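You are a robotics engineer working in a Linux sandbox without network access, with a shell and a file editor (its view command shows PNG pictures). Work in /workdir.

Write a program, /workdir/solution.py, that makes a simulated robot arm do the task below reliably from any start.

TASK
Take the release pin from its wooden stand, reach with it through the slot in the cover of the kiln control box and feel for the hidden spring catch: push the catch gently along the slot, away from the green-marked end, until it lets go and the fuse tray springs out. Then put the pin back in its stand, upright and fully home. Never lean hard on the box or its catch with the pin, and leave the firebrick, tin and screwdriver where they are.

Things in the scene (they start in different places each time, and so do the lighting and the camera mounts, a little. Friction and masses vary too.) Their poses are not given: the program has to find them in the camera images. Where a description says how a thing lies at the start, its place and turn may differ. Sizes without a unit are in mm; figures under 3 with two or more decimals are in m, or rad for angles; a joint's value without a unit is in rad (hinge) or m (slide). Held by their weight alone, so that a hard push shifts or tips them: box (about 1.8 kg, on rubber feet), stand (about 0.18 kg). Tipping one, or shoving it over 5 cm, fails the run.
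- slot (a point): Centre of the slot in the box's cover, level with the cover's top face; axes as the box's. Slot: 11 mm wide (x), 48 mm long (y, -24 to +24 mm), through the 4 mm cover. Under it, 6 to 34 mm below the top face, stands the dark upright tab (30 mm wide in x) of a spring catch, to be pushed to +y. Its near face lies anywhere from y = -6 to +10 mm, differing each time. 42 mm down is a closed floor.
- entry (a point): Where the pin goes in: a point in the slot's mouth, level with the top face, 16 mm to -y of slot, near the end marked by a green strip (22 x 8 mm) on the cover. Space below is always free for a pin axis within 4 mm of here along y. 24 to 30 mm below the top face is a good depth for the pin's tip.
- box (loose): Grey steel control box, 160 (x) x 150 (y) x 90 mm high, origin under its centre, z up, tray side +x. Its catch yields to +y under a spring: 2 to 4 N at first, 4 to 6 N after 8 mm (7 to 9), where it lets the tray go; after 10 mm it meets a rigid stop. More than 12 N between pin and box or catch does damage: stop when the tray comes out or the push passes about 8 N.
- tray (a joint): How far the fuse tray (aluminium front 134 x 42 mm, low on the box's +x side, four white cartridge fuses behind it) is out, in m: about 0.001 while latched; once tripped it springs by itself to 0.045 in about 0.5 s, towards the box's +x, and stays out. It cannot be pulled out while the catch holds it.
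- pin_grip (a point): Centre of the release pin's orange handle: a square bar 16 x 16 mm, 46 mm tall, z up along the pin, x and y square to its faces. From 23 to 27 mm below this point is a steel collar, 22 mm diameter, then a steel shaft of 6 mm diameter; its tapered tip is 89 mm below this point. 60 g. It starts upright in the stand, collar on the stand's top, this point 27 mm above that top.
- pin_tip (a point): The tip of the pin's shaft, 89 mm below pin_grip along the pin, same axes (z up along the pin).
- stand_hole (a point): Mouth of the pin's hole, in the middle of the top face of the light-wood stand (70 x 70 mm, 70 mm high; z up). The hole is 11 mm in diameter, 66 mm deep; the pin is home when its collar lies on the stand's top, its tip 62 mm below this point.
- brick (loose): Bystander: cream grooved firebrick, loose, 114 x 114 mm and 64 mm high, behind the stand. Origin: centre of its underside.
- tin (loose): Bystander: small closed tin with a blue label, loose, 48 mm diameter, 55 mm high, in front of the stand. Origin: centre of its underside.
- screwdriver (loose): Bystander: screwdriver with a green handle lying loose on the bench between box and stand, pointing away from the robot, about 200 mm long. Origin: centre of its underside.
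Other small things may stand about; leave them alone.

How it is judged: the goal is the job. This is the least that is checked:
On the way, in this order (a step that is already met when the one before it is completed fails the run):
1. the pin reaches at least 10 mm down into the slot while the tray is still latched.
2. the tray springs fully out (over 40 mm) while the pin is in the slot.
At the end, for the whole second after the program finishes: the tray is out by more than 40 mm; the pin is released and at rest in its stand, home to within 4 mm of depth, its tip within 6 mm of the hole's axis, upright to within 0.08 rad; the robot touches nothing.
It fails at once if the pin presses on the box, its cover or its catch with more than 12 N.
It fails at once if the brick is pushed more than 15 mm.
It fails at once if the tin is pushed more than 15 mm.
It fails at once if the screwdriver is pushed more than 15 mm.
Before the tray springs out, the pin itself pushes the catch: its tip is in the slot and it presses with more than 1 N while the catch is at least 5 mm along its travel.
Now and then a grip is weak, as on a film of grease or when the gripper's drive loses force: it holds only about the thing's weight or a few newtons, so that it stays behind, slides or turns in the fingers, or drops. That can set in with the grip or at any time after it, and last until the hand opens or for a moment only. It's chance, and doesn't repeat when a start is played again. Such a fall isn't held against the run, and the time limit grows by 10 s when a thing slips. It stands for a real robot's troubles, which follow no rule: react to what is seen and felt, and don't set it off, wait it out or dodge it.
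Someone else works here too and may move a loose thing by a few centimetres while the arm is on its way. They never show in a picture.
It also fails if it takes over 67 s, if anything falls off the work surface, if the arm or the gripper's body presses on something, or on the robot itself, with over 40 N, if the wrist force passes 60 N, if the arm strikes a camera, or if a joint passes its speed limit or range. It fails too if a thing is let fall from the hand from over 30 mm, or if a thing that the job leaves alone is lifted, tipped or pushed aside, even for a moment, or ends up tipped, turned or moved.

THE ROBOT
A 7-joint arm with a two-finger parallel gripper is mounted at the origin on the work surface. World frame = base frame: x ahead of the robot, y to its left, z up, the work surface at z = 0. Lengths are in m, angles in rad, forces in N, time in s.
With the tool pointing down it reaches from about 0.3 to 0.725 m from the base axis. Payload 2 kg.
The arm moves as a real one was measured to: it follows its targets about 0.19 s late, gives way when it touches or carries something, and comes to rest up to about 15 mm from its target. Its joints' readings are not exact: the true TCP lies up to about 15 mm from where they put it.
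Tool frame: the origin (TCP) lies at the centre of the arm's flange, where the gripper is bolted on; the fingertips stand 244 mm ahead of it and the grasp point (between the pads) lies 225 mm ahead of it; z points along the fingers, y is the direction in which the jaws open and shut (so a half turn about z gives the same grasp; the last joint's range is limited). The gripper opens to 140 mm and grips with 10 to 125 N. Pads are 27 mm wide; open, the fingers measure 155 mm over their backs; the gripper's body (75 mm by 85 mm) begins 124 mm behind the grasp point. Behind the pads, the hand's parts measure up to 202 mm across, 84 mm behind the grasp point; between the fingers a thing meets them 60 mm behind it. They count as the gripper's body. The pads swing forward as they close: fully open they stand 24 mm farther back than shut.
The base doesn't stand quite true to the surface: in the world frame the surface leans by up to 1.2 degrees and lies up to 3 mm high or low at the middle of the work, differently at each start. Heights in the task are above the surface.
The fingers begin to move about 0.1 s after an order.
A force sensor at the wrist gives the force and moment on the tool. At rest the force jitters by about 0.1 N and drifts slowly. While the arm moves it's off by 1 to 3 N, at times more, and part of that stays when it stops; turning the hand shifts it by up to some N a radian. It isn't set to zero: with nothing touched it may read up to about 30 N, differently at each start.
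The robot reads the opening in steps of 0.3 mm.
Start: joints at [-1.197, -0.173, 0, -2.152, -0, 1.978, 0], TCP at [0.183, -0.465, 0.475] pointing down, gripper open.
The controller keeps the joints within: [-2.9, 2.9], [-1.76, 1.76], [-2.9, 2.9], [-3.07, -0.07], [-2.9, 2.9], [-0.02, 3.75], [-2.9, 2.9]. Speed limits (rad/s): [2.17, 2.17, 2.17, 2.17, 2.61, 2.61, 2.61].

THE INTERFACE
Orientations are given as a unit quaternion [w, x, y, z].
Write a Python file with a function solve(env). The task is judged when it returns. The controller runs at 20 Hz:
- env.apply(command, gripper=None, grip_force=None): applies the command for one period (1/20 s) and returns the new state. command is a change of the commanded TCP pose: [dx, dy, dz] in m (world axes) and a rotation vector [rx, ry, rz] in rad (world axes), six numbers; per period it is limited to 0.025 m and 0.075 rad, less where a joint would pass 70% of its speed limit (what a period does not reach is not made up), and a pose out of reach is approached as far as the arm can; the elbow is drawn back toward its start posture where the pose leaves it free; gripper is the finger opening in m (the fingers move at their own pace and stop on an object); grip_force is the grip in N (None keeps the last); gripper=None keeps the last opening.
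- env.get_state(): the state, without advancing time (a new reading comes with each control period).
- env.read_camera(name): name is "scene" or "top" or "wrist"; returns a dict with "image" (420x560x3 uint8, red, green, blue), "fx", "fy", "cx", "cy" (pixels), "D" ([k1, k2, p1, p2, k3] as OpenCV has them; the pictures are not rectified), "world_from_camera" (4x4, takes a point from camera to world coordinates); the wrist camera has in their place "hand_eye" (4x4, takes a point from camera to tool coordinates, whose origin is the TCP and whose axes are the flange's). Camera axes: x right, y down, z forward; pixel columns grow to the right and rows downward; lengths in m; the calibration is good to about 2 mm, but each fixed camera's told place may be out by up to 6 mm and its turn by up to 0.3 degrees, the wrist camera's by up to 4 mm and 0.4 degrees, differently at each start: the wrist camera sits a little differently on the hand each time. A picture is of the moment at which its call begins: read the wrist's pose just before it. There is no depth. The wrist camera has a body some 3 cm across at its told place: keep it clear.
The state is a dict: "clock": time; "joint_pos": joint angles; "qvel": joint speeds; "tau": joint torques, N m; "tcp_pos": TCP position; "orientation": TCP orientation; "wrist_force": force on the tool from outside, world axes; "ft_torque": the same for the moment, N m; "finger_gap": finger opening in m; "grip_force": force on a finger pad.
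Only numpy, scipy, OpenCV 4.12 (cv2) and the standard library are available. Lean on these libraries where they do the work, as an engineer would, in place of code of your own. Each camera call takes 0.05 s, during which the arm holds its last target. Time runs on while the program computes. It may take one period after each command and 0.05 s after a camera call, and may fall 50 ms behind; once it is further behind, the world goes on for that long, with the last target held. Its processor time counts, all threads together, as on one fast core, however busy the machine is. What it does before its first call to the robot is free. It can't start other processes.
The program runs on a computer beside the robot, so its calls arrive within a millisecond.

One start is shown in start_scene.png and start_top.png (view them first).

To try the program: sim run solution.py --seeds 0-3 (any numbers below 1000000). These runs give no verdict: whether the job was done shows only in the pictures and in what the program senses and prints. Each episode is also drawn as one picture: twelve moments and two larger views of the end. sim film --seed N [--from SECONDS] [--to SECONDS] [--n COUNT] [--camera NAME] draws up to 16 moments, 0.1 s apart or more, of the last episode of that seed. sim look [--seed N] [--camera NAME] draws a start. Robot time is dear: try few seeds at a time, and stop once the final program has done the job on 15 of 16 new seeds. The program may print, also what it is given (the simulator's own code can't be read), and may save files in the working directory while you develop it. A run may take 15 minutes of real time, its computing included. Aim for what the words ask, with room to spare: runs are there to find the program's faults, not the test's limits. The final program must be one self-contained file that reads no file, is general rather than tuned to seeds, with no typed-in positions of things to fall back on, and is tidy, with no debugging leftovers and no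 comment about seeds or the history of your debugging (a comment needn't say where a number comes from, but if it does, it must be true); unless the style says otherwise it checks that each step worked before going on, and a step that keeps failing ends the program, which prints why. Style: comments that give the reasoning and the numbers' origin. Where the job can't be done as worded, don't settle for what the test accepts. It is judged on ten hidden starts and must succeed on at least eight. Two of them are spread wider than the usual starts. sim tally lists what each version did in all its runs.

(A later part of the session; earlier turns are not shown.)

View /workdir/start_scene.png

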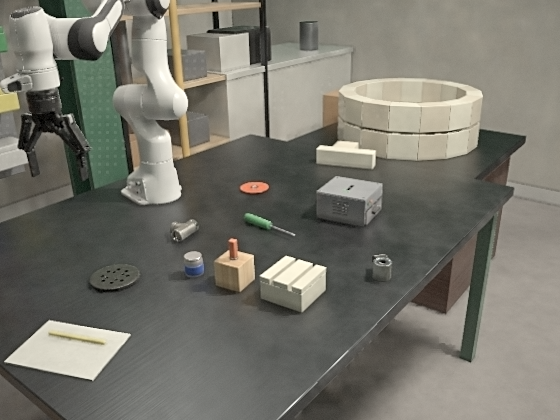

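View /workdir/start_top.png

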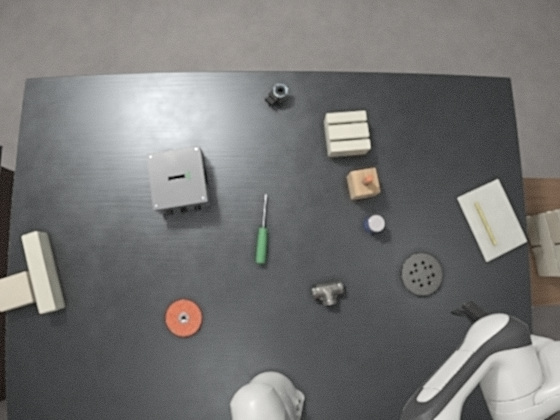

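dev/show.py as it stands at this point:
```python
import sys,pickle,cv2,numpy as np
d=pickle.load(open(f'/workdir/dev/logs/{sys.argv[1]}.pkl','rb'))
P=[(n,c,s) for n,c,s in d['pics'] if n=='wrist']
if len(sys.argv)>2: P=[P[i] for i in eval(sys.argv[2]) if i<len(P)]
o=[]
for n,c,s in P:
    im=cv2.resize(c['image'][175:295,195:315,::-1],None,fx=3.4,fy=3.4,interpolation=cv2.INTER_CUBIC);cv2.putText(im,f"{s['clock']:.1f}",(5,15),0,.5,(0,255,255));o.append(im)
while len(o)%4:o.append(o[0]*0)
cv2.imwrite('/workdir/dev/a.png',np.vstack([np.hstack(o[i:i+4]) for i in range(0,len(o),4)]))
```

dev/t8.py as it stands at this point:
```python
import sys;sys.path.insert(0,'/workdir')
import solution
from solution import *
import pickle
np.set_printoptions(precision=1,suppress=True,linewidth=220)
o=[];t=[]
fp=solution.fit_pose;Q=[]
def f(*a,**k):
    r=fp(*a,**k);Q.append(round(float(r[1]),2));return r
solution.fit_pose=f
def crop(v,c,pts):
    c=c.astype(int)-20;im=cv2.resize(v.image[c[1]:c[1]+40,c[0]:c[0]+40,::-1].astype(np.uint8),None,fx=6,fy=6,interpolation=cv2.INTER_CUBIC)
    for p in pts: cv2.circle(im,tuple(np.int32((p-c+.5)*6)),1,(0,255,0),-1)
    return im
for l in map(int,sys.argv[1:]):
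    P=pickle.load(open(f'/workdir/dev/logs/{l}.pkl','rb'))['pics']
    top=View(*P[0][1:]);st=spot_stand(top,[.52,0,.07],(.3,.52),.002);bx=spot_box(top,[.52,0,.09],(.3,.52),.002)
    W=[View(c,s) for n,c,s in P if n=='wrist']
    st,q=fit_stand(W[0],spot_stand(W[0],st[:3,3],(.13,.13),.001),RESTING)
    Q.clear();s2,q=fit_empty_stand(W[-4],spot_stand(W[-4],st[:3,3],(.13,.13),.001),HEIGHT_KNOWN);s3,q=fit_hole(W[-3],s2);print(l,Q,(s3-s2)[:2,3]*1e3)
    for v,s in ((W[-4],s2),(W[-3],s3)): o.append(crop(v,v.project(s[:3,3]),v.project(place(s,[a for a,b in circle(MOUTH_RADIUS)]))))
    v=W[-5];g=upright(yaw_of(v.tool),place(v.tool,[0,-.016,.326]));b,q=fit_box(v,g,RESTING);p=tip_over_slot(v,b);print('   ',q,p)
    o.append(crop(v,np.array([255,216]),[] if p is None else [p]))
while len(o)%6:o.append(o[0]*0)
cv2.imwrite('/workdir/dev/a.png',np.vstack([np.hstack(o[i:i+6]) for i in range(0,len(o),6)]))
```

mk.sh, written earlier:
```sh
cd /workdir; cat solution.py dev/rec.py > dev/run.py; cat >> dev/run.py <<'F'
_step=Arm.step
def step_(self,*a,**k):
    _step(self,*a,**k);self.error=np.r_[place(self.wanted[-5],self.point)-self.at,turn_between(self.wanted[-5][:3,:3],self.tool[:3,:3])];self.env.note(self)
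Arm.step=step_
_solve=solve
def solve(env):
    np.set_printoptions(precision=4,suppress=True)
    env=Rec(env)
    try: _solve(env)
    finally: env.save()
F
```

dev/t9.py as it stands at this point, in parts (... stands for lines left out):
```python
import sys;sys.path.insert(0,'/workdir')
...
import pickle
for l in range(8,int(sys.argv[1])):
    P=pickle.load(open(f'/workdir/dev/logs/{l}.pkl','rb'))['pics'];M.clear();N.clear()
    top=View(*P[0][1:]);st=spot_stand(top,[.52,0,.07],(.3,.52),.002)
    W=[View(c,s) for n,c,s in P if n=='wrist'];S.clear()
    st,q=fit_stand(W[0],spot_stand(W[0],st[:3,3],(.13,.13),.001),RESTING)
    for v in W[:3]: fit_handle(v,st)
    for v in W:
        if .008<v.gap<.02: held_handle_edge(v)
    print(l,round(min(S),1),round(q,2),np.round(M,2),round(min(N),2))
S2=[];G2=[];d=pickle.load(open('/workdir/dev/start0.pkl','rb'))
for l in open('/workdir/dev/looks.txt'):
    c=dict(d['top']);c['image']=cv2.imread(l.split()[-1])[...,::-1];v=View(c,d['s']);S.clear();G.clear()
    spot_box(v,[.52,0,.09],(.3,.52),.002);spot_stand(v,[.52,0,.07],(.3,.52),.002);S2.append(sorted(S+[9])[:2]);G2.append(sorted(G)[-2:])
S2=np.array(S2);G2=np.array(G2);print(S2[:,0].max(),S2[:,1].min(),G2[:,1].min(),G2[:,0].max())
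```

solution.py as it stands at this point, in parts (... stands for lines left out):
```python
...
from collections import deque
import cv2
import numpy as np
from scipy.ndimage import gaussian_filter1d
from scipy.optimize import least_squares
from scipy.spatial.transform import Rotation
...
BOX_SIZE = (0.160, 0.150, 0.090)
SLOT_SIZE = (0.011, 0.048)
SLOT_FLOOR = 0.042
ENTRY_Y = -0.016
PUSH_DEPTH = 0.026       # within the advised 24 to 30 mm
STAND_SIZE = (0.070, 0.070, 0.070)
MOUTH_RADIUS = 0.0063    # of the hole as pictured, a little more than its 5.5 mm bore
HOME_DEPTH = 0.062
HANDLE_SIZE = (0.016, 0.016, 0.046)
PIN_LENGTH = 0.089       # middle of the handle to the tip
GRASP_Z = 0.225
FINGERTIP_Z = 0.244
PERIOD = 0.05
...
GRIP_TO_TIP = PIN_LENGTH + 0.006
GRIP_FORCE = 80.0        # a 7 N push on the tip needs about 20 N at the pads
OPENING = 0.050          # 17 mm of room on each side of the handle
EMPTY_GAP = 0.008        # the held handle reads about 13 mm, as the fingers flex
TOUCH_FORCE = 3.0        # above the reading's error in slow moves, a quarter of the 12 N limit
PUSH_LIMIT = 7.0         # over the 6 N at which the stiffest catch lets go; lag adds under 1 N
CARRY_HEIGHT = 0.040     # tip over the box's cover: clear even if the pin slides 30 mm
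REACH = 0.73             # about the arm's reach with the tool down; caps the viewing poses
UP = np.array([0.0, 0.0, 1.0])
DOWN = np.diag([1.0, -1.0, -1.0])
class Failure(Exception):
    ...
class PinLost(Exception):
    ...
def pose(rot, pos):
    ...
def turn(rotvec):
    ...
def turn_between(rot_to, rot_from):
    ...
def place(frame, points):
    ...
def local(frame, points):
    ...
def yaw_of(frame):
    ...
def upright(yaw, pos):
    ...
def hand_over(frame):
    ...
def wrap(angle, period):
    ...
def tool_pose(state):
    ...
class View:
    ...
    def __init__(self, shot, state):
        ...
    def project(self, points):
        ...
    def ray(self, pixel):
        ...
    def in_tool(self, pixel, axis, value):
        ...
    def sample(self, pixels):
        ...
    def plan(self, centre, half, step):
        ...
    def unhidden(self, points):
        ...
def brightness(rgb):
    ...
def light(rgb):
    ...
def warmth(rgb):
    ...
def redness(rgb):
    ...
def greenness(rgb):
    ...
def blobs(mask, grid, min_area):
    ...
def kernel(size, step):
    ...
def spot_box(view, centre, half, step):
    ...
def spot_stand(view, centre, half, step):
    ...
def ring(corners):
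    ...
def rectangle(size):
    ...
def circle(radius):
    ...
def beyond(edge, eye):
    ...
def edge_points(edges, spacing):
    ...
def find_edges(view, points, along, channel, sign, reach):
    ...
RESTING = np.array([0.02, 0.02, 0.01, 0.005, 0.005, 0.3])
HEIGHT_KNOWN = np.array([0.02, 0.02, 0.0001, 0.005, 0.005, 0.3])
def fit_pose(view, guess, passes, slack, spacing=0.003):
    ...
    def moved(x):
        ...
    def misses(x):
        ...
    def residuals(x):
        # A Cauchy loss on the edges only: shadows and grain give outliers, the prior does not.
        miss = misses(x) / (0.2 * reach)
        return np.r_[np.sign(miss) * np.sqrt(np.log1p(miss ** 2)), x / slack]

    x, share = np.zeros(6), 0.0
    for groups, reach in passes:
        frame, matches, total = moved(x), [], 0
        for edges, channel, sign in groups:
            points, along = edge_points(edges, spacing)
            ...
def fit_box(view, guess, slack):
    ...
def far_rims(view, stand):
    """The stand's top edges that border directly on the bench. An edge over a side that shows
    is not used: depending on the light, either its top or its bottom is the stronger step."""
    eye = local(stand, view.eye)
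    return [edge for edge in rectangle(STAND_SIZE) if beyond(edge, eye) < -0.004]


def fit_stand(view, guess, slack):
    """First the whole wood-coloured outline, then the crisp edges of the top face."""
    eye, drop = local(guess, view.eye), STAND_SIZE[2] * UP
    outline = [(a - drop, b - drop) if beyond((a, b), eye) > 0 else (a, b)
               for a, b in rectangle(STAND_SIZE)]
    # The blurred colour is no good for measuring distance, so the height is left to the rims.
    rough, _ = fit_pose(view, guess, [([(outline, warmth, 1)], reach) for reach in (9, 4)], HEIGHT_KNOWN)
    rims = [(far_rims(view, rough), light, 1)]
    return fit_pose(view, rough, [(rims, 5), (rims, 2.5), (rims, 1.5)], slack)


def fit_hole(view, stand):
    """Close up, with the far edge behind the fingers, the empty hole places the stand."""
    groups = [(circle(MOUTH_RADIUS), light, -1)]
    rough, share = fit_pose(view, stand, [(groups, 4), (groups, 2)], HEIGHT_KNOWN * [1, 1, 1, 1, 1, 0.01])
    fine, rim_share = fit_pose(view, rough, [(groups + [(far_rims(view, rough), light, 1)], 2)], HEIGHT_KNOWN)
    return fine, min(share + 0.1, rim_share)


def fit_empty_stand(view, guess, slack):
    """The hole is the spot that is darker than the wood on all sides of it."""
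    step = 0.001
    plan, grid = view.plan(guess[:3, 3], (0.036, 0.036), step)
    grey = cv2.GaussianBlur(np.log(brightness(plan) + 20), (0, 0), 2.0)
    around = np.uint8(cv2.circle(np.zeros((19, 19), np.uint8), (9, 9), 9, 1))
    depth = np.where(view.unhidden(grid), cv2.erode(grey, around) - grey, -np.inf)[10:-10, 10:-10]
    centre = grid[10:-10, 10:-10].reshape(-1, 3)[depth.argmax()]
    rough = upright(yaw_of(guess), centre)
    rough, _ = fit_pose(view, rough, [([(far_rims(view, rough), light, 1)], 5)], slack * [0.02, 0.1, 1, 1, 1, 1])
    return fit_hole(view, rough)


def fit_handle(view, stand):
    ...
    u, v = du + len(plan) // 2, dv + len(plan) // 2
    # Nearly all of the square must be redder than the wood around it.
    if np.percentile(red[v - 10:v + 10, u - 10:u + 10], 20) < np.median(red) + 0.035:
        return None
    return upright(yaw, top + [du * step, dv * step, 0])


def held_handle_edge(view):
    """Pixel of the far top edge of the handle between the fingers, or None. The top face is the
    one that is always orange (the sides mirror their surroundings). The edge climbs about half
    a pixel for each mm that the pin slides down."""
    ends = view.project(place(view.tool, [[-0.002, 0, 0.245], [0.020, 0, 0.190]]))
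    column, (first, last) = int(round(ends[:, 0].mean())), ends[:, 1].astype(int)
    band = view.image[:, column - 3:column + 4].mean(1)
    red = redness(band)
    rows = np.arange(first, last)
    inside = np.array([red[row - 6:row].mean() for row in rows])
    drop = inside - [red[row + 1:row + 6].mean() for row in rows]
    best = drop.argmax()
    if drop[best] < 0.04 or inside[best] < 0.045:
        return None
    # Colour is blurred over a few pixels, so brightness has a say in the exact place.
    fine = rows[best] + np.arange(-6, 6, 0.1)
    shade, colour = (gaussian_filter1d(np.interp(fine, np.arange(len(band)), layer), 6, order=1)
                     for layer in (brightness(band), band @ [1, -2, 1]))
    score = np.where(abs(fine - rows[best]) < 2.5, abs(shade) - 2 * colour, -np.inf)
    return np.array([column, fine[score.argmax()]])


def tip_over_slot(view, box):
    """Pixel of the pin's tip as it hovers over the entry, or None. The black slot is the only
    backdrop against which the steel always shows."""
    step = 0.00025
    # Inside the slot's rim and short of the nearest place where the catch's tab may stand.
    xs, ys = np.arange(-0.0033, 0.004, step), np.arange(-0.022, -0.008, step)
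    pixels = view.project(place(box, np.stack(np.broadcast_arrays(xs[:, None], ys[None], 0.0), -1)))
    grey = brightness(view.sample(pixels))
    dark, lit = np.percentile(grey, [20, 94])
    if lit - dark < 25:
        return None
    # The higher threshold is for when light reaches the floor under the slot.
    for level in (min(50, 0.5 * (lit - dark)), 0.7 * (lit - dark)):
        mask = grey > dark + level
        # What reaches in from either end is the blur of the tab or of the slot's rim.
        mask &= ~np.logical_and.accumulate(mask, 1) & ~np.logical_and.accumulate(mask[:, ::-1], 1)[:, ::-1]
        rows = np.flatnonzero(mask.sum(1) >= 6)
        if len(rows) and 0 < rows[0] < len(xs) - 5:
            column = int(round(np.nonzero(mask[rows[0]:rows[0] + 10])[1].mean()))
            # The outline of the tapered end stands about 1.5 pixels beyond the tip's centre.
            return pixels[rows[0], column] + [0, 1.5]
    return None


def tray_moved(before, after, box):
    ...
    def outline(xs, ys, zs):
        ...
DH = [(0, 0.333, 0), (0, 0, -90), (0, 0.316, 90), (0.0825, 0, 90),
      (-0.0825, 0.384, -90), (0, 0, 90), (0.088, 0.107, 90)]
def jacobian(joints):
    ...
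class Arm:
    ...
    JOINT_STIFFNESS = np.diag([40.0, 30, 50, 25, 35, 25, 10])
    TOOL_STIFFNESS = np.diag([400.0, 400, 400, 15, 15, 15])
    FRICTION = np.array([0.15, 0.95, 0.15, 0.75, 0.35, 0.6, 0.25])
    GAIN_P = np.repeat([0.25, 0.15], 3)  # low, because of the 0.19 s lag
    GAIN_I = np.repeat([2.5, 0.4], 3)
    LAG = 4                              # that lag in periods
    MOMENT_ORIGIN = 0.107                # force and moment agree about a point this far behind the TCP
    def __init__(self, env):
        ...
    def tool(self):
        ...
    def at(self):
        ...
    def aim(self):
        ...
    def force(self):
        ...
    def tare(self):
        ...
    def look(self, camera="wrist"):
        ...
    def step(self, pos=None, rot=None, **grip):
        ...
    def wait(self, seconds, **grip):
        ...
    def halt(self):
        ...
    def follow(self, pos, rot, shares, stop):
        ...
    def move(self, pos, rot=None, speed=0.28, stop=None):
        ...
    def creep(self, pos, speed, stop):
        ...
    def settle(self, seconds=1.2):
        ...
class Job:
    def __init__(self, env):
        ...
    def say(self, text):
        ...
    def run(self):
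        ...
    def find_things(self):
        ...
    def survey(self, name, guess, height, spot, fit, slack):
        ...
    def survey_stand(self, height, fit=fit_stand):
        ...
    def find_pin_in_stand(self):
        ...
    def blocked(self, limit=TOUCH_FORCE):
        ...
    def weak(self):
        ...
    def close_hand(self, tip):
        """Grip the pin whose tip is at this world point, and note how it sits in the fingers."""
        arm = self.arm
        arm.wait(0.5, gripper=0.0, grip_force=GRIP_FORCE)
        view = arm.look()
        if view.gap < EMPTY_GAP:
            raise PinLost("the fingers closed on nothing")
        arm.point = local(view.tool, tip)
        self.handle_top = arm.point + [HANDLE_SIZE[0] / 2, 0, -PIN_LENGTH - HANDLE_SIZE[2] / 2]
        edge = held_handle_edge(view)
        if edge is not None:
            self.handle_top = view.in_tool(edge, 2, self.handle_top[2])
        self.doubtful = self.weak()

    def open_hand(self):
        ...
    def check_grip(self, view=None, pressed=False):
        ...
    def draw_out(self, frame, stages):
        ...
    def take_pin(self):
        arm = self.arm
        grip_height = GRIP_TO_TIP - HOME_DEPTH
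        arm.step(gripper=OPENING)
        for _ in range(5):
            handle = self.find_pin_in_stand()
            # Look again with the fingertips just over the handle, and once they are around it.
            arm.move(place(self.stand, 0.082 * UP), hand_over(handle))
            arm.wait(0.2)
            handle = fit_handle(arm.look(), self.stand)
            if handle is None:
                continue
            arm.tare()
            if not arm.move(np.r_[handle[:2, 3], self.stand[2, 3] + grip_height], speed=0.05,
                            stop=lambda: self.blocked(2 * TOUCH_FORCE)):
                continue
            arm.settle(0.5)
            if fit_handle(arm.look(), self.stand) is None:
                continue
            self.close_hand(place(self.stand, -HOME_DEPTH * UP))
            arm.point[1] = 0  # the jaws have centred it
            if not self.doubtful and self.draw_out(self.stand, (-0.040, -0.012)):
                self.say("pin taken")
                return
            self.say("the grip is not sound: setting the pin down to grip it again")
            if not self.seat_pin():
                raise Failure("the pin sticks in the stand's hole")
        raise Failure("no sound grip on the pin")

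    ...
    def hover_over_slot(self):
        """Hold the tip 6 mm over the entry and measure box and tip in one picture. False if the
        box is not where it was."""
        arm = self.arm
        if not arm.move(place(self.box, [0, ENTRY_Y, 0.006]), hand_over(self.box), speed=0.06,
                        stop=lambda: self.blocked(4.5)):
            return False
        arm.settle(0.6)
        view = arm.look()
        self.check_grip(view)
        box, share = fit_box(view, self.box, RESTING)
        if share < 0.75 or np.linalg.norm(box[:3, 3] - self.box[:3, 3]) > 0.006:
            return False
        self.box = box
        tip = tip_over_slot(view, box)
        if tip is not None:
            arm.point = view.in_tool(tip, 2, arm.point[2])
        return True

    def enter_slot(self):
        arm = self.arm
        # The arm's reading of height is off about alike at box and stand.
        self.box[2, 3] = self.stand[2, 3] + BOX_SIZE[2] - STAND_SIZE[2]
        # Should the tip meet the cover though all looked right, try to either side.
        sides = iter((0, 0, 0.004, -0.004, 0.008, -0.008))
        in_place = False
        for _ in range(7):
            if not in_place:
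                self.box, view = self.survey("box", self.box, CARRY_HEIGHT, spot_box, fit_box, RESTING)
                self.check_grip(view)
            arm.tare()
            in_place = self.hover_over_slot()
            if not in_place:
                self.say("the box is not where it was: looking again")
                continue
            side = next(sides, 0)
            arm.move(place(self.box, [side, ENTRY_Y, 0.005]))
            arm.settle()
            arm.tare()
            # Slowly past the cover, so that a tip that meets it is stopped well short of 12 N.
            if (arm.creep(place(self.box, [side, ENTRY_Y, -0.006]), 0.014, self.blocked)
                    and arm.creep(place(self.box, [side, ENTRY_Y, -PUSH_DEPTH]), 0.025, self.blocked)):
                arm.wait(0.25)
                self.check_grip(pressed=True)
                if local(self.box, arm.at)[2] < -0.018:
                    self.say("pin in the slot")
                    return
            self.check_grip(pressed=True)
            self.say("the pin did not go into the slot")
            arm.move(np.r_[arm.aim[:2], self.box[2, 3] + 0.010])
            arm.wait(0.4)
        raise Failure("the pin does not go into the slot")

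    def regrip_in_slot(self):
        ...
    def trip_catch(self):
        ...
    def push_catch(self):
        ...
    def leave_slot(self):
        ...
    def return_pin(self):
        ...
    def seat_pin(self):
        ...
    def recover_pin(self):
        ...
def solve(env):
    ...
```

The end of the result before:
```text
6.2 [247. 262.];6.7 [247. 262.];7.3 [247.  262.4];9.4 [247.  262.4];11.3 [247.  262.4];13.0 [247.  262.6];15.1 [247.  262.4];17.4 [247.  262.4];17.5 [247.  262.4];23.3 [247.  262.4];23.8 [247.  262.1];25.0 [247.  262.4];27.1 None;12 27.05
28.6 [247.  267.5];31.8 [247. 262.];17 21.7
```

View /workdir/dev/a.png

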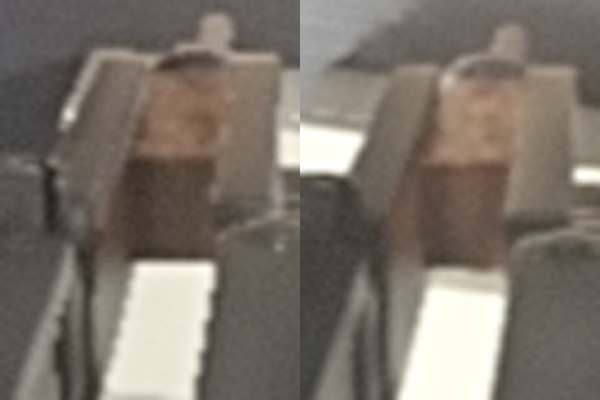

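```bash
cd /workdir; sh dev/mk.sh; cp dev/run.py dev/inj_miss.py; cat >> dev/inj_miss.py <<'E'
_ho=Job.hover_over_slot;_rp=Job.return_pin;cnt=[0,0]
def ho(s):
    r=_ho(s)
    if r and cnt[0]==0: cnt[0]=1;s.arm.point=s.arm.point+[.007,0,0]
    return r
def rp(s):
    s.arm.point=s.arm.point+[-.006,0,0];_rp(s)
Job.hover_over_slot=ho;Job.return_pin=rp
_pc=Job.push_catch;_tm=tray_moved
def pc(s):
    global tray_moved
    tray_moved=lambda *a:False
    r=_pc(s);tray_moved=_tm;return r
Job.push_catch=pc
E
sim run dev/inj_miss.py --seeds 15
```

```text
seed 15: ran (52.7 s, 0.05 s of it while the program computed)
  peaks (forces smoothed over 0.04 s; joint_speed as a share of its limit): {'wrist_N': 7.81, 'joint_speed': 0.52}
  printed:
      6.5 s  pin taken
         tip None
     12.7 s  the pin did not go into the slot
         tip [257.3916 222.9954]
     15.9 s  the pin did not go into the slot
         tip [258.3581 224.2927]
     20.1 s  pin in the slot
     26.1 s  pushed with up to 7.1 N
     27.9 s  the tray is out
         tip [259.7396 222.5355]
         hole [ 0.  -0.5] 0.91
         hole [-0.1  0.9] 0.69
     35.1 s  the pin did not go into the hole
         hole [-0.   0.2] 0.7
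     38.1 s  the pin did not go into the hole
         hole [0.1 0.1] 0.89
     41.0 s  the pin did not go into the hole
         hole [ 0.2 -0. ] 0.78
     44.1 s  the pin did not go into the hole
         hole [-0.  0.] 0.88
     51.3 s  done: the tray is out and the pin is back in its stand
    log 29
seed 15 drawn, picture: /workdir/pics/film_33_15.png
1 run
```

```bash
cd /workdir; python3 dev/show.py 29 'list(range(0,4))+list(range(6,12))+list(range(16,30,2))[:6]'
```

View /workdir/dev/a.png

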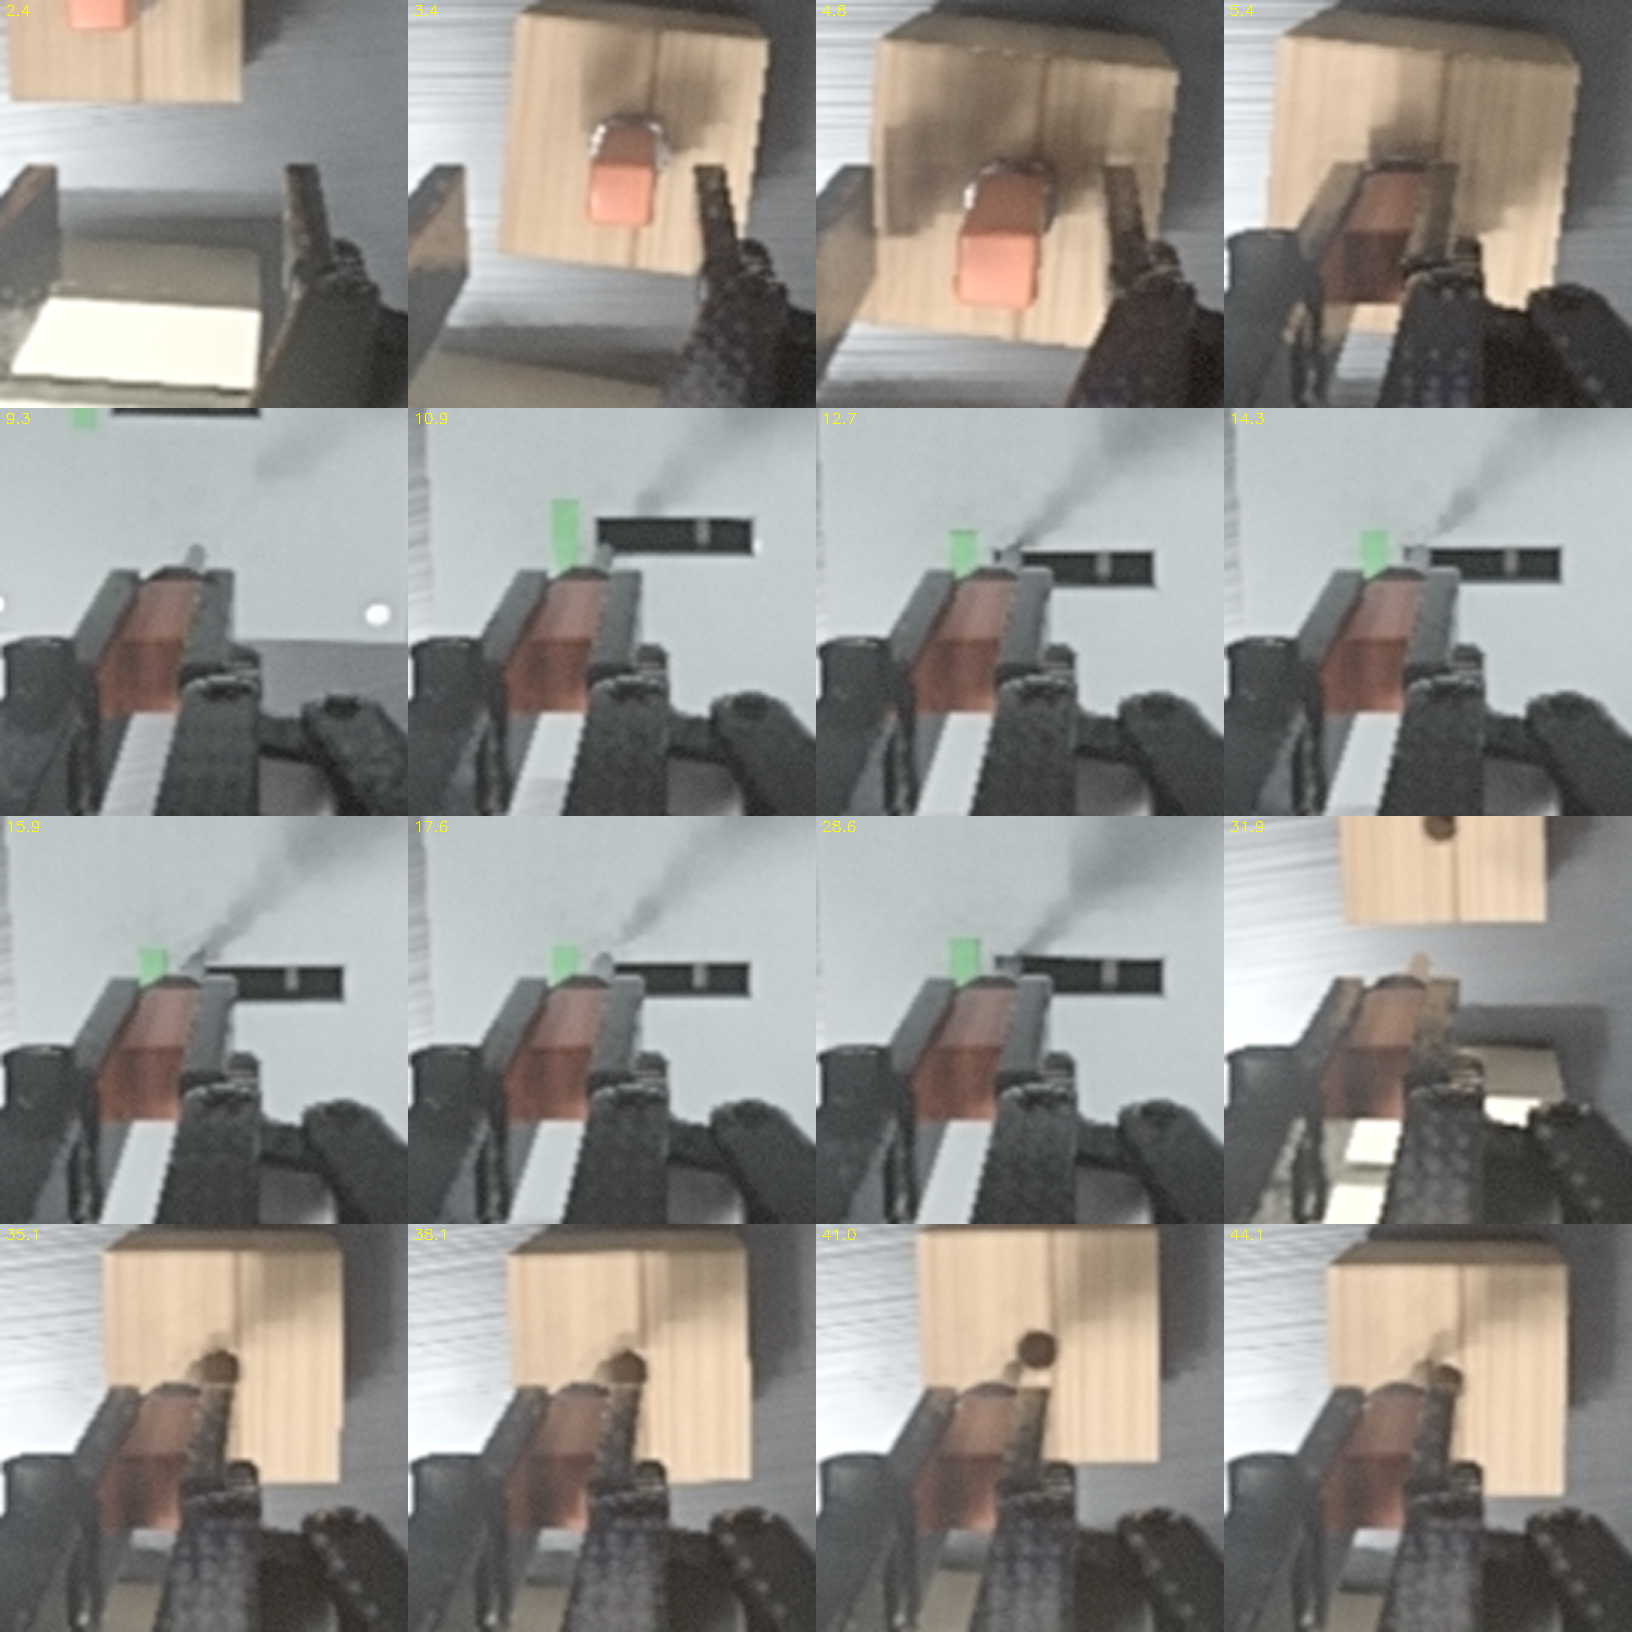

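```bash
cd /workdir; cat > dev/t10.py <<'E'
import sys;sys.path.insert(0,'/workdir')
from solution import *
import pickle
T={1:253.5,3:255.9,4:256,5:257.5,6:257,7:255.4,8:255.2,9:256.5,10:255.2,11:257,12:257.9,13:253.1,14:256.8,15:255.3,16:257.8,17:255.4,21:257.5,22:256.2,23:256.2,24:255.4,25:256,26:253.5,28:255.7,29:252.5}
R=[]
for l,u in T.items():
    W=[View(c,s) for n,c,s in pickle.load(open(f'/workdir/dev/logs/{l}.pkl','rb'))['pics'] if n=='wrist' and .008<s['finger_gap']<.02]
    o=[]
    for v in W[:4]:
        c,r=v.project(place(v.tool,[0,0,.208])).astype(int)
        strip=v.image[r-6:r+2,c-10:c+25].mean(0)
        sl=gaussian_filter1d(strip@[1,-2,1],1.5,order=1)
        o.append(v.in_tool([c-10+sl.argmin(),r],2,.208)[1]*1e3)
    y=W[0].in_tool([u,215],2,.32)[1]*1e3;print(l,round(y,1),np.round(np.array(o)-y,1),c,r);R.append([y,o[0]])
R=np.array(R);print(R[:,0].std(),(R[:,1]-R[:,0]).mean(),(R[:,1]-R[:,0]).std())
E
python3 dev/t10.py
```

```text
1 2.1 [-5.1 -5.1 -5.8 -5.1] 245 252
3 -0.4 [-6.  -6.  -6.  -5.3] 245 252
4 -0.5 [-5.2 -5.2 -5.9 -5.2] 245 252
5 -2.0 [-5. -5. -5. -5.] 245 253
6 -1.5 [-5.5 -5.5 -5.5 -7.5] 245 252
7 0.1 [-5.2 -5.2 -5.2 -4.5] 245 252
8 0.3 [-6.  -5.4 -6.7 -6.7] 245 252
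9 -1.0 [-6.  -6.   5.2 -6.7] 245 252
10 0.3 [-5.4 -5.4 -4.7 -5.4] 245 253
11 -1.5 [-5.5 -5.5 -5.5 -5.5] 245 253
12 -2.5 [-5.3 -5.3 -5.3 -5.3] 245 253
13 2.5 [-5.6 -5.6 -5.6 -6.2] 245 252
14 -1.3 [-7. -7. -7. -7.] 245 253
15 0.2 [-5.9 -7.3 -7.3 -5.9] 245 252
16 -2.4 [-6. -6. -6. -6.] 245 253
17 0.1 [-7.2 -7.2 -7.2 -7.8] 245 252
21 -2.0 [-5.  -5.  -5.  -4.3] 245 253
22 -0.7 [-5.7 -6.3 -5.7 -6.3] 245 252
23 -0.7 [-7.7 -7.  -7.7 -7.7] 245 253
24 0.1 [-6.5 -6.5 -6.5 -5.8] 245 252
25 -0.5 [-5.9 -6.5 -6.5 -5.9] 245 253
26 2.1 [-5.1 -5.8 -5.8 -5.8] 245 252
28 -0.2 [-5.5 -4.9  1.1 -5.5] 245 252
29 3.1 [-3.5 -4.8 -4.8 -4.8] 245 252
1.4665028873533514 -5.7082763441171425 0.8202087047796421
```

```bash
cd /workdir; python3 - <<'E'
s=open('solution.py').read()
s=s.replace('''def held_handle_edge(view):
    """Pixel of the far top edge of the handle between the fingers, or None. The top face is the
    one that is always orange (the sides mirror their surroundings). The edge climbs about half
    a pixel for each mm that the pin slides down."""
    ends = view.project(place(view.tool, [[-0.002, 0, 0.245], [0.020, 0, 0.190]]))''','''def held_handle_side(view):
    """The held pin's y in tool coordinates. It is truly 0, but the camera's told place is out by
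    up to 4 mm. The handle's top ends against the nearer finger, which in logged pictures was
    5.7 mm (give or take 0.8) to -y of the tip."""
    ys = np.arange(-0.015, 0.003, 0.0002)
    top = GRASP_Z + GRIP_TO_TIP - PIN_LENGTH - HANDLE_SIZE[2] / 2
    cells = np.stack(np.broadcast_arrays(np.linspace(-0.003, 0.001, 6)[:, None], ys[None], top), -1)
    colour = view.sample(view.project(place(view.tool, cells))).mean(0) @ [1, -2, 1]
    slope = gaussian_filter1d(colour, 5, order=1)
    return ys[15:-15][slope[15:-15].argmax()] + 0.0057


def held_handle_edge(view, y):
    """Pixel of the far top edge of the handle held at y, or None. The top face is the one that
    is always orange (the sides mirror their surroundings). The edge climbs about half a pixel
    for each mm that the pin slides down."""
    ends = view.project(place(view.tool, [[-0.002, y, 0.245], [0.020, y, 0.190]]))''')
s=s.replace('''        arm.point = local(view.tool, tip)
''','''        arm.point = local(view.tool, tip)
        arm.point[1] = held_handle_side(view)
''').replace("            arm.point[1] = 0  # the jaws have centred it\n","").replace("held_handle_edge(view)\n","held_handle_edge(view, self.handle_top[1])\n")
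s=s.replace('''    # The higher threshold is for''','''    # Anything that begins lower in the picture than the pads' near edge is a finger.
    pads_row = view.project(place(view.tool, [-0.0135, 0, FINGERTIP_Z]))[1]
    # The higher threshold is for''').replace("0 < rows[0] < len(xs) - 5:","0 < rows[0] < len(xs) - 5 and pixels[rows[0], 0, 1] < pads_row:")
a=s.index('        if not arm.move(place(self.box, [0, ENTRY_Y, 0.006])');b=s.index('    def enter_slot')
s=s[:a]+'''        # The tip shows if within about 3 mm of where it is thought to be; if not, try around.
        for x, y in ((0, 0), (0, 0.0035), (0.004, 0), (-0.004, 0), (0, -0.0035)):
            if not arm.move(place(self.box, [x, ENTRY_Y + 0.001 + y, 0.006]), hand_over(self.box),
                            speed=0.06, stop=lambda: self.blocked(4.5)):
                return False
            arm.settle(0.6)
            view = arm.look()
            self.check_grip(view)
            box, share = fit_box(view, self.box, RESTING)
            if share < 0.75 or np.linalg.norm(box[:3, 3] - self.box[:3, 3]) > 0.006:
                return False
            self.box = box
            tip = tip_over_slot(view, box)
            if tip is not None:
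                arm.point = view.in_tool(tip, 2, arm.point[2])
                break
        else:
            self.say("the tip does not show against the slot: going by the grip")
        return True

'''+s[b:]
open('solution.py','w').write(s)
E
cat >> dev/t10.py <<'E'
print([round((held_handle_side(W)-W.in_tool([u,215],2,.32)[1])*1e3,1) for l,u in T.items() for W in [[View(c,s) for n,c,s in pickle.load(open(f'/workdir/dev/logs/{l}.pkl','rb'))['pics'] if n=='wrist' and .008<s['finger_gap']<.02][0]]])
E
python3 dev/t10.py | tail -1 | sed 's/np.float64//g'; sed -i 's/if not self.pushes/if not self.pushes/' solution.py;  sh dev/mk.sh; sim run dev/run.py --seeds 15 | grep -v drawn; python3 -m pyflakes solution.py; awk 'length>110' solution.py
```

```text
[(0.4), (-0.3), (0.6), (0.7), (0.0), (0.6), (-0.2), (-0.5), (0.6), (0.0), (0.6), (0.0), (-1.0), (-0.5), (-0.1), (-1.4), (0.9), (0.0), (-2.0), (-0.4), (-0.6), (0.8), (0.3), (2.2)]
seed 15: ran (37.1 s, 0.05 s of it while the program computed)
  peaks (forces smoothed over 0.04 s; joint_speed as a share of its limit): {'wrist_N': 3.92, 'joint_speed': 0.51}
  printed:
      5.5 s  the grip has fallen to 4.3 N
      5.5 s  the grip is not sound: setting the pin down to grip it again
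     12.1 s  pin taken
         tip [252.1051 215.042 ]
     18.9 s  pin in the slot
     22.9 s  pushed with up to 3.7 N
     24.4 s  the tray is out
         tip [251.9576 215.4844]
         hole [ 0.1 -0.7] 0.72
         hole [0. 1.] 0.65
     35.7 s  done: the tray is out and the pin is back in its stand
    log 30
1 run
    rough, _ = fit_pose(view, rough, [([(far_rims(view, rough), light, 1)], 5)], slack * [0.02, 0.1, 1, 1, 1, 1])
```

```bash
cd /workdir; python3 - <<'E'
s=open('solution.py').read()
s=s.replace('''    """The stand's top edges that border directly on the bench. An edge over a side that shows
    is not used: depending on the light, either its top or its bottom is the stronger step."""
    eye = local(stand, view.eye)
    return [edge for edge in rectangle(STAND_SIZE) if beyond(edge, eye) < -0.004]''','''    """Edge group of the stand's top edges that border directly on the bench (which, in glare, may
    be the brighter). An edge over a side that shows is not used: depending on the light, either
    the top or the bottom of that side is the stronger step."""
    eye = local(stand, view.eye)
    return [edge for edge in rectangle(STAND_SIZE) if beyond(edge, eye) < -0.004], light, 0''')
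s=s.replace("rims = [(far_rims(view, rough), light, 1)]","rims = [far_rims(view, rough)]")
a=s.index('def fit_hole');b=s.index('def fit_empty_stand')
s=s[:a]+'''def fit_hole(view, stand):
    """Close up, with the far edge behind the fingers, the empty hole places the stand."""
    hole = (circle(MOUTH_RADIUS), light, -1)
    no_turn = HEIGHT_KNOWN * [1, 1, 1, 1, 1, 0.01]  # a circle says nothing about the turn
    rough, hole_share = fit_pose(view, stand, [([hole], 4), ([hole], 2)], no_turn)
    fine, share = fit_pose(view, rough, [([hole, far_rims(view, rough)], 2)], HEIGHT_KNOWN)
    return fine, min(hole_share, share + 0.1)


'''+s[b:]
s=s.replace('''    rough, _ = fit_pose(view, rough, [([(far_rims(view, rough), light, 1)], 5)], slack * [0.02, 0.1, 1, 1, 1, 1])''','''    # With the centre all but fixed, the rims give the turn.
    rough, _ = fit_pose(view, rough, [([far_rims(view, rough)], 5)], slack * [0.02, 0.1, 1, 1, 1, 1])''')
s=s.replace('''    share = 0.0''','''    share = 0.0''')
s=s.replace('''        for edges, channel, sign in groups:
            points, along''','''        for edges, channel, sign in (group for group in groups if group[0]):
            points, along''')
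open('solution.py','w').write(s)
E
sed -i 's/held_handle_edge(v)/held_handle_edge(v,0)/' dev/t9.py dev/t6.py; python3 dev/t8.py 18 21 22 23 24 25 26 27 28 30 | grep -v '^ '; python3 dev/t9.py 31 | cut -c1-14 | tr '\n' '|'
```

```text
18 [1.0, 1.0, 1.0, 0.88, 0.96] [-0.6  1.1]
21 [1.0, 1.0, 0.97, 1.0, 0.94] [-0.5  0.7]
22 [1.0, 1.0, 0.99, 0.96, 0.98] [-1.1  1. ]
23 [1.0, 1.0, 0.97, 0.96, 0.98] [-0.7  1.1]
24 [1.0, 1.0, 1.0, 0.92, 0.93] [-0.8  1.5]
25 [1.0, 1.0, 1.0, 0.92, 0.96] [-1.2  1. ]
26 [1.0, 1.0, 1.0, 1.0, 0.98] [-1.1  1.2]
27 [1.0, 1.0, 1.0, 0.96, 0.97] [-0.4  1.3]
28 [1.0, 1.0, 1.0, 0.96, 0.94] [-0.7  1.8]
30 [0.91, 1.0, 0.92, 1.0, 0.83] [-0.2  0.5]
8 0.8 1.0 [0.1|9 0.5 1.0 [0.1|10 0.6 1.0 [0.|11 0.3 1.0 [0.|12 0.6 0.96 [0|13 0.6 1.0 [0.|14 0.6 1.0 [0.|15 0.6 1.0 [0.|16 0.5 1.0 [0.|17 1.0 1.0 [0.|18 1.0 1.0 [0.|19 0.6 1.0 [0.|20 0.6 1.0 [0.|21 0.6 1.0 [0.|22 0.8 1.0 [0.|23 0.7 1.0 [0.|24 0.5 1.0 [0.|25 0.5 1.0 [0.|26 0.6 1.0 [0.|27 0.6 1.0 [0.|28 0.8 1.0 [0.|29 0.8 0.86 [0|30 0.8 0.86 [0|2.620184164838|
```

```bash
cd /workdir; md5sum solution.py; sim run solution.py --seeds 5000-5007
```

```text
3b806d40b26bb1c87d8b14160a0e04d6  solution.py
seed 5000: ran (38.3 s)
  peaks (forces smoothed over 0.04 s; joint_speed as a share of its limit): {'wrist_N': 3.91, 'joint_speed': 0.34}; upsets: ['box was moved 32 mm at 1.1 s']
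  printed:
      6.5 s  the grip has fallen to 25.3 N
      6.5 s  the grip is not sound: setting the pin down to grip it again
     12.8 s  pin taken
     19.9 s  pin in the slot
     23.9 s  pushed with up to 3.6 N
     25.3 s  the tray is out
     37.0 s  done: the tray is out and the pin is back in its stand
seed 5001: ran (31.4 s)
  peaks (forces smoothed over 0.04 s; joint_speed as a share of its limit): {'wrist_N': 3.93, 'joint_speed': 0.36}
  printed:
      7.1 s  pin taken
     13.7 s  pin in the slot
     17.4 s  pushed with up to 3.6 N
     18.9 s  the tray is out
     30.1 s  done: the tray is out and the pin is back in its stand
seed 5002: ran (31.2 s)
  peaks (forces smoothed over 0.04 s; joint_speed as a share of its limit): {'wrist_N': 3.99, 'joint_speed': 0.34}; upsets: ['box was moved 31 mm at 7.8 s']
  printed:
      6.2 s  pin taken
     13.6 s  pin in the slot
     17.6 s  pushed with up to 3.6 N
     19.1 s  the tray is out
     29.9 s  done: the tray is out and the pin is back in its stand
seed 5003: ran (30.4 s)
  peaks (forces smoothed over 0.04 s; joint_speed as a share of its limit): {'wrist_N': 4.14, 'joint_speed': 0.41}; upsets: ['box was moved 25 mm at 8.5 s']
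  printed:
      6.7 s  pin taken
     13.7 s  pin in the slot
     17.1 s  pushed with up to 3.7 N
     18.3 s  the tray is out
     29.1 s  done: the tray is out and the pin is back in its stand
seed 5004: ran (33.85 s)
  peaks (forces smoothed over 0.04 s; joint_speed as a share of its limit): {'wrist_N': 4.24, 'joint_speed': 0.36}
  printed:
      7.2 s  pin taken
     14.6 s  pin in the slot
     18.7 s  pushed with up to 3.8 N
     20.2 s  the tray is out
     32.5 s  done: the tray is out and the pin is back in its stand
seed 5005: ran (34.5 s)
  peaks (forces smoothed over 0.04 s; joint_speed as a share of its limit): {'wrist_N': 4.19, 'joint_speed': 0.38}
  printed:
      7.5 s  pin taken
     15.3 s  pin in the slot
     19.3 s  pushed with up to 3.8 N
     20.8 s  the tray is out
     33.1 s  done: the tray is out and the pin is back in its stand
seed 5006: ran (29.55 s)
  peaks (forces smoothed over 0.04 s; joint_speed as a share of its limit): {'wrist_N': 3.96, 'joint_speed': 0.4}
  printed:
      6.0 s  pin taken
     12.5 s  pin in the slot
     16.1 s  pushed with up to 3.7 N
     17.4 s  the tray is out
     28.2 s  done: the tray is out and the pin is back in its stand
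seed 5007: ran (31.75 s)
  peaks (forces smoothed over 0.04 s; joint_speed as a share of its limit): {'wrist_N': 4.0, 'joint_speed': 0.5}
  printed:
      7.3 s  pin taken
     13.7 s  pin in the slot
     18.1 s  pushed with up to 3.7 N
     19.7 s  the tray is out
     30.4 s  done: the tray is out and the pin is back in its stand
seed 5000 drawn, picture: /workdir/pics/film_42_5000.png
seed 5001 drawn, picture: /workdir/pics/film_42_5001.png
seed 5002 drawn, picture: /workdir/pics/film_42_5002.png
seed 5003 drawn, picture: /workdir/pics/film_42_5003.png
seed 5004 drawn, picture: /workdir/pics/film_42_5004.png
seed 5005 drawn, picture: /workdir/pics/film_42_5005.png
seed 5006 drawn, picture: /workdir/pics/film_42_5006.png
seed 5007 drawn, picture: /workdir/pics/film_42_5007.png
8 run
```

```bash
cd /workdir; sim run solution.py --seeds 5008-5015 | grep -v drawn; python3 - <<'E'
import cv2,glob,numpy as np
o=[]
for s in range(5000,5016):
    im=cv2.imread(sorted(glob.glob(f'pics/film_*_{s}.png'))[-1]);h=im.shape[0]
    a=np.hstack([im[h-450+60:h-450+300,190:380],cv2.resize(im[450:675,900:1200][40:190,60:280],(352,240))]);cv2.putText(a,str(s),(3,14),0,.5,(0,255,255));o.append(a)
o+=[o[0]*0]*2
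cv2.imwrite('dev/a.png',np.vstack([np.hstack(o[i:i+3]) for i in range(0,18,3)]))
E
```

View /workdir/dev/a.png

```text
seed 5008: ran (31.2 s)
  peaks (forces smoothed over 0.04 s; joint_speed as a share of its limit): {'wrist_N': 3.87, 'joint_speed': 0.34}
  printed:
      6.3 s  pin taken
     12.8 s  pin in the slot
     17.1 s  pushed with up to 3.7 N
     18.8 s  the tray is out
     29.9 s  done: the tray is out and the pin is back in its stand
seed 5009: ran (32.6 s)
  peaks (forces smoothed over 0.04 s; joint_speed as a share of its limit): {'wrist_N': 4.0, 'joint_speed': 0.33}; upsets: ['box was moved 29 mm at 9.5 s']
  printed:
      7.5 s  pin taken
     14.3 s  pin in the slot
     18.4 s  pushed with up to 3.6 N
     20.0 s  the tray is out
     31.2 s  done: the tray is out and the pin is back in its stand
seed 5010: ran (30.85 s)
  peaks (forces smoothed over 0.04 s; joint_speed as a share of its limit): {'wrist_N': 3.83, 'joint_speed': 0.31}; upsets: ['box was moved 34 mm at 8.7 s']
  printed:
      6.9 s  pin taken
     13.9 s  pin in the slot
     17.1 s  pushed with up to 3.6 N
     18.2 s  the tray is out
     29.5 s  done: the tray is out and the pin is back in its stand
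seed 5011: ran (31.4 s)
  peaks (forces smoothed over 0.04 s; joint_speed as a share of its limit): {'wrist_N': 3.91, 'joint_speed': 0.39}
  printed:
      6.2 s  pin taken
     13.1 s  pin in the slot
     17.0 s  pushed with up to 3.8 N
     18.5 s  the tray is out
     30.1 s  done: the tray is out and the pin is back in its stand
seed 5012: ran (30.3 s)
  peaks (forces smoothed over 0.04 s; joint_speed as a share of its limit): {'wrist_N': 3.88, 'joint_speed': 0.29}
  printed:
      6.2 s  pin taken
     12.8 s  pin in the slot
     16.5 s  pushed with up to 3.7 N
     17.8 s  the tray is out
     28.9 s  done: the tray is out and the pin is back in its stand
seed 5013: ran (29.95 s)
  peaks (forces smoothed over 0.04 s; joint_speed as a share of its limit): {'wrist_N': 3.94, 'joint_speed': 0.39}; upsets: ['box was moved 25 mm at 8.3 s']
  printed:
      6.4 s  pin taken
     13.1 s  pin in the slot
     16.7 s  pushed with up to 3.6 N
     17.9 s  the tray is out
     28.6 s  done: the tray is out and the pin is back in its stand
seed 5014: ran (29.65 s)
  peaks (forces smoothed over 0.04 s; joint_speed as a share of its limit): {'wrist_N': 3.96, 'joint_speed': 0.45}
  printed:
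      5.9 s  pin taken
     12.2 s  pin in the slot
     15.5 s  pushed with up to 3.7 N
     16.8 s  the tray is out
     28.3 s  done: the tray is out and the pin is back in its stand
seed 5015: ran (37.8 s)
  peaks (forces smoothed over 0.04 s; joint_speed as a share of its limit): {'wrist_N': 4.25, 'joint_speed': 0.35}; upsets: ['box was moved 31 mm at 1.4 s']
  printed:
      5.8 s  the grip has fallen to 7.5 N
      5.8 s  the grip is not sound: setting the pin down to grip it again
     12.2 s  pin taken
     19.8 s  pin in the slot
     23.7 s  pushed with up to 3.8 N
     25.1 s  the tray is out
     36.5 s  done: the tray is out and the pin is back in its stand
8 run
```

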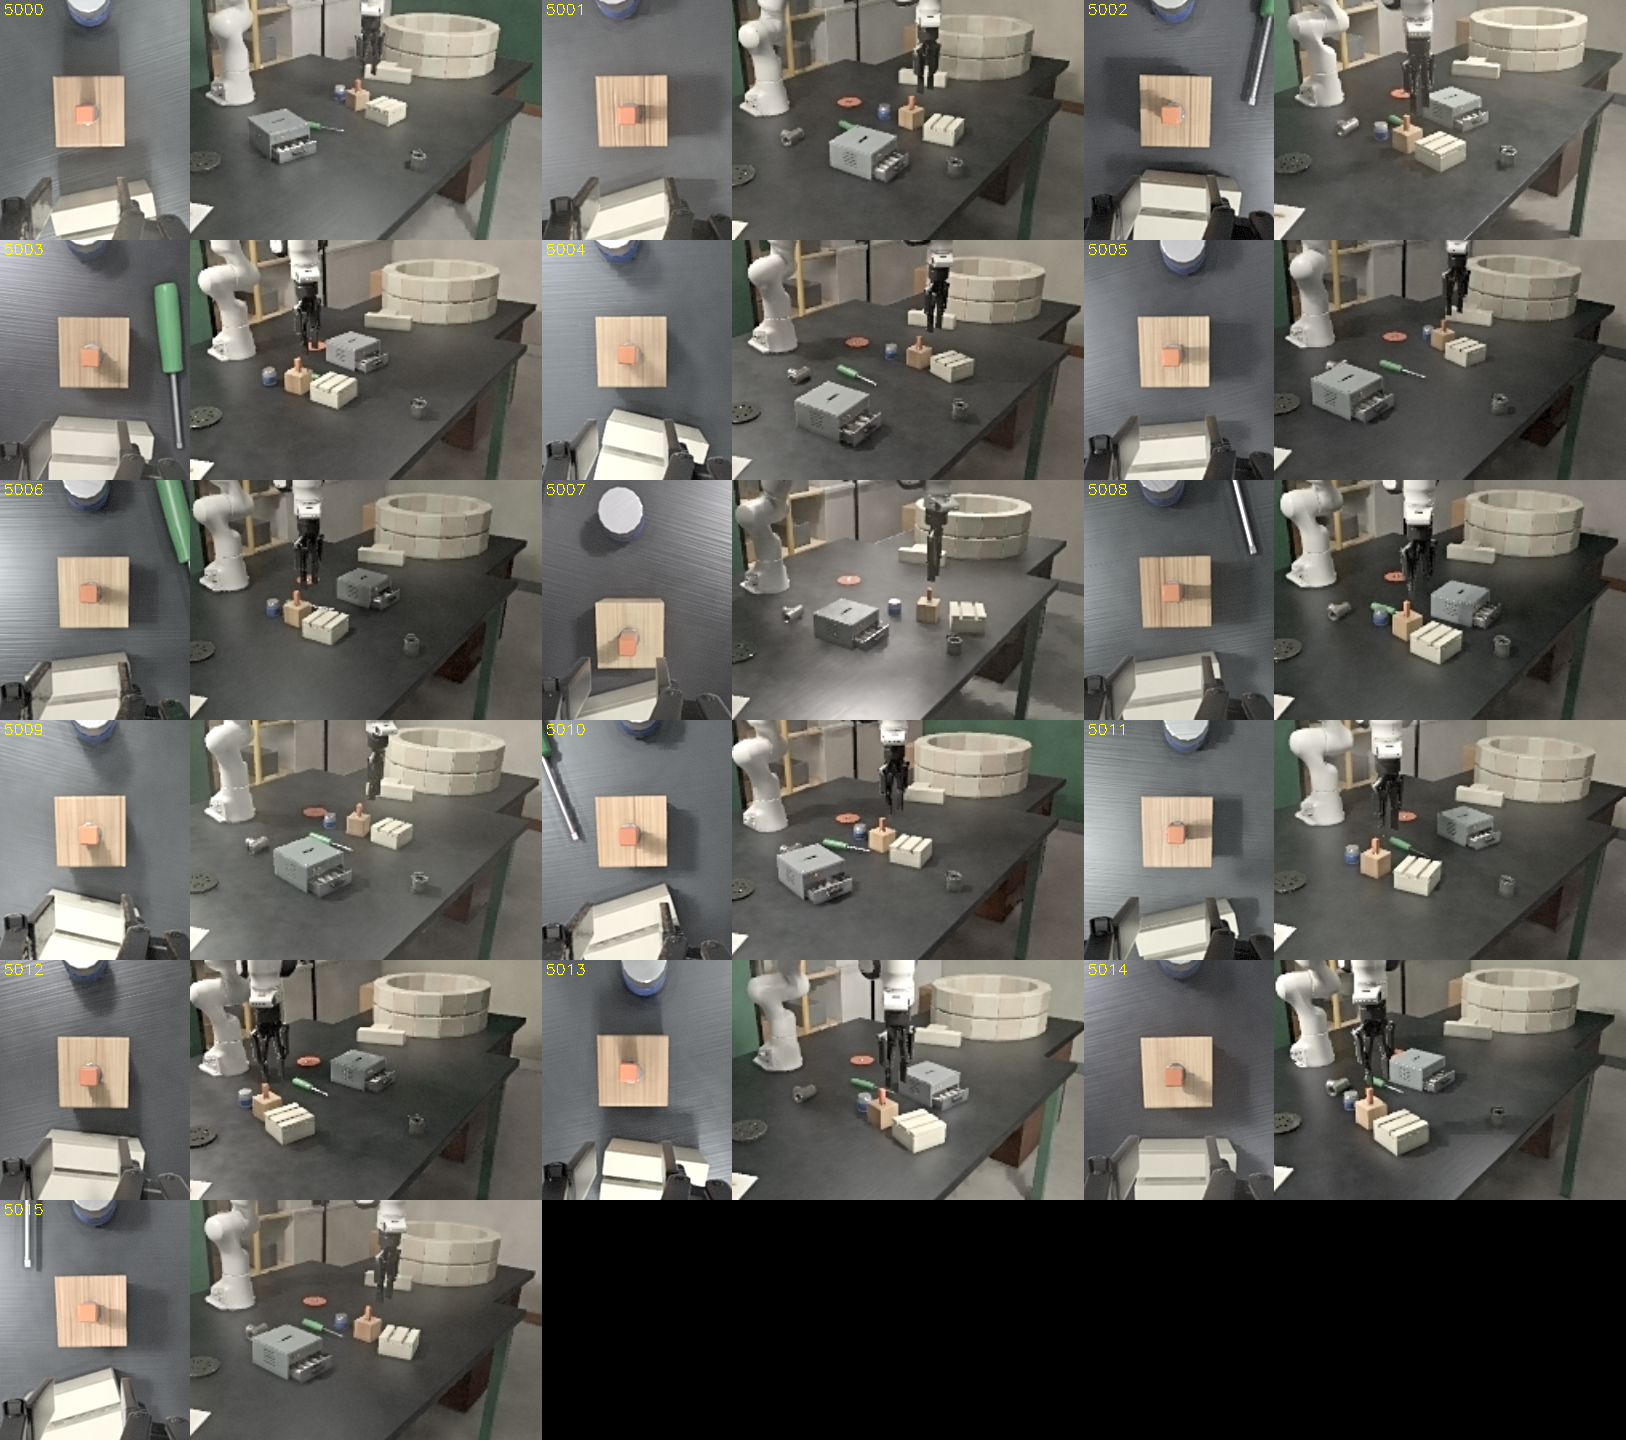

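```bash
cd /workdir; md5sum solution.py; grep -n -i -E "seed|debug|open\(|pickle|print\(|dbg" solution.py; wc -l solution.py; sim tally | tail -30
```

```text
3b806d40b26bb1c87d8b14160a0e04d6  solution.py
653:        print(f"{self.arm.state['clock']:5.1f} s  {text}")
1035 solution.py
versions 1-7: 18 runs
version 8, dev/inj_slide_trip_catch.py: 1 runs, on seeds 12; peak wrist force 4 N, highest fall 0 mm, largest shift of a thing to be left alone 0 mm
version 9, dev/inj_weak_close_hand.py: 1 runs, on seeds 13; peak wrist force 4 N, highest fall 0 mm, largest shift of a thing to be left alone 0 mm
version 10, dev/inj_slide_return_pin.py: 1 runs, on seeds 14; peak wrist force 4 N, highest fall 0 mm, largest shift of a thing to be left alone 0 mm
version 11, dev/inj_weak_push_catch.py: 1 runs, on seeds 14; peak wrist force 4 N, highest fall 0 mm, largest shift of a thing to be left alone 0 mm
version 12, dev/inj_slide_trip_catch.py: 1 runs, on seeds 12; peak wrist force 3 N, highest fall 87 mm, largest shift of a thing to be left alone 102 mm
version 13, dev/inj_slide_return_pin.py: 1 runs, on seeds 11; peak wrist force 4 N, highest fall 85 mm, largest shift of a thing to be left alone 45 mm
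version 14, dev/run.py: 6 runs, on seeds 101,151,177,186,195,214; peak wrist force 4 N, highest fall 0 mm, largest shift of a thing to be left alone 0 mm
version 15, dev/inj_drop_hover_over_slot.py: 1 runs, on seeds 10; peak wrist force 4 N, highest fall 23 mm, largest shift of a thing to be left alone 0 mm
version 16, dev/inj_drop_draw_out.py: 1 runs, on seeds 3; peak wrist force 13 N, highest fall 13 mm, largest shift of a thing to be left alone 0 mm
version 17, dev/inj_miss.py: 1 runs, on seeds 15; peak wrist force 8 N, highest fall 0 mm, largest shift of a thing to be left alone 0 mm
version 18, dev/run.py: 1 runs, on seeds 15; peak wrist force 4 N, highest fall 0 mm, largest shift of a thing to be left alone 0 mm
version 19, solution.py as it stands: 16 runs, on seeds 5000-5015; peak wrist force 4 N, highest fall 0 mm, largest shift of a thing to be left alone 0 mm
```

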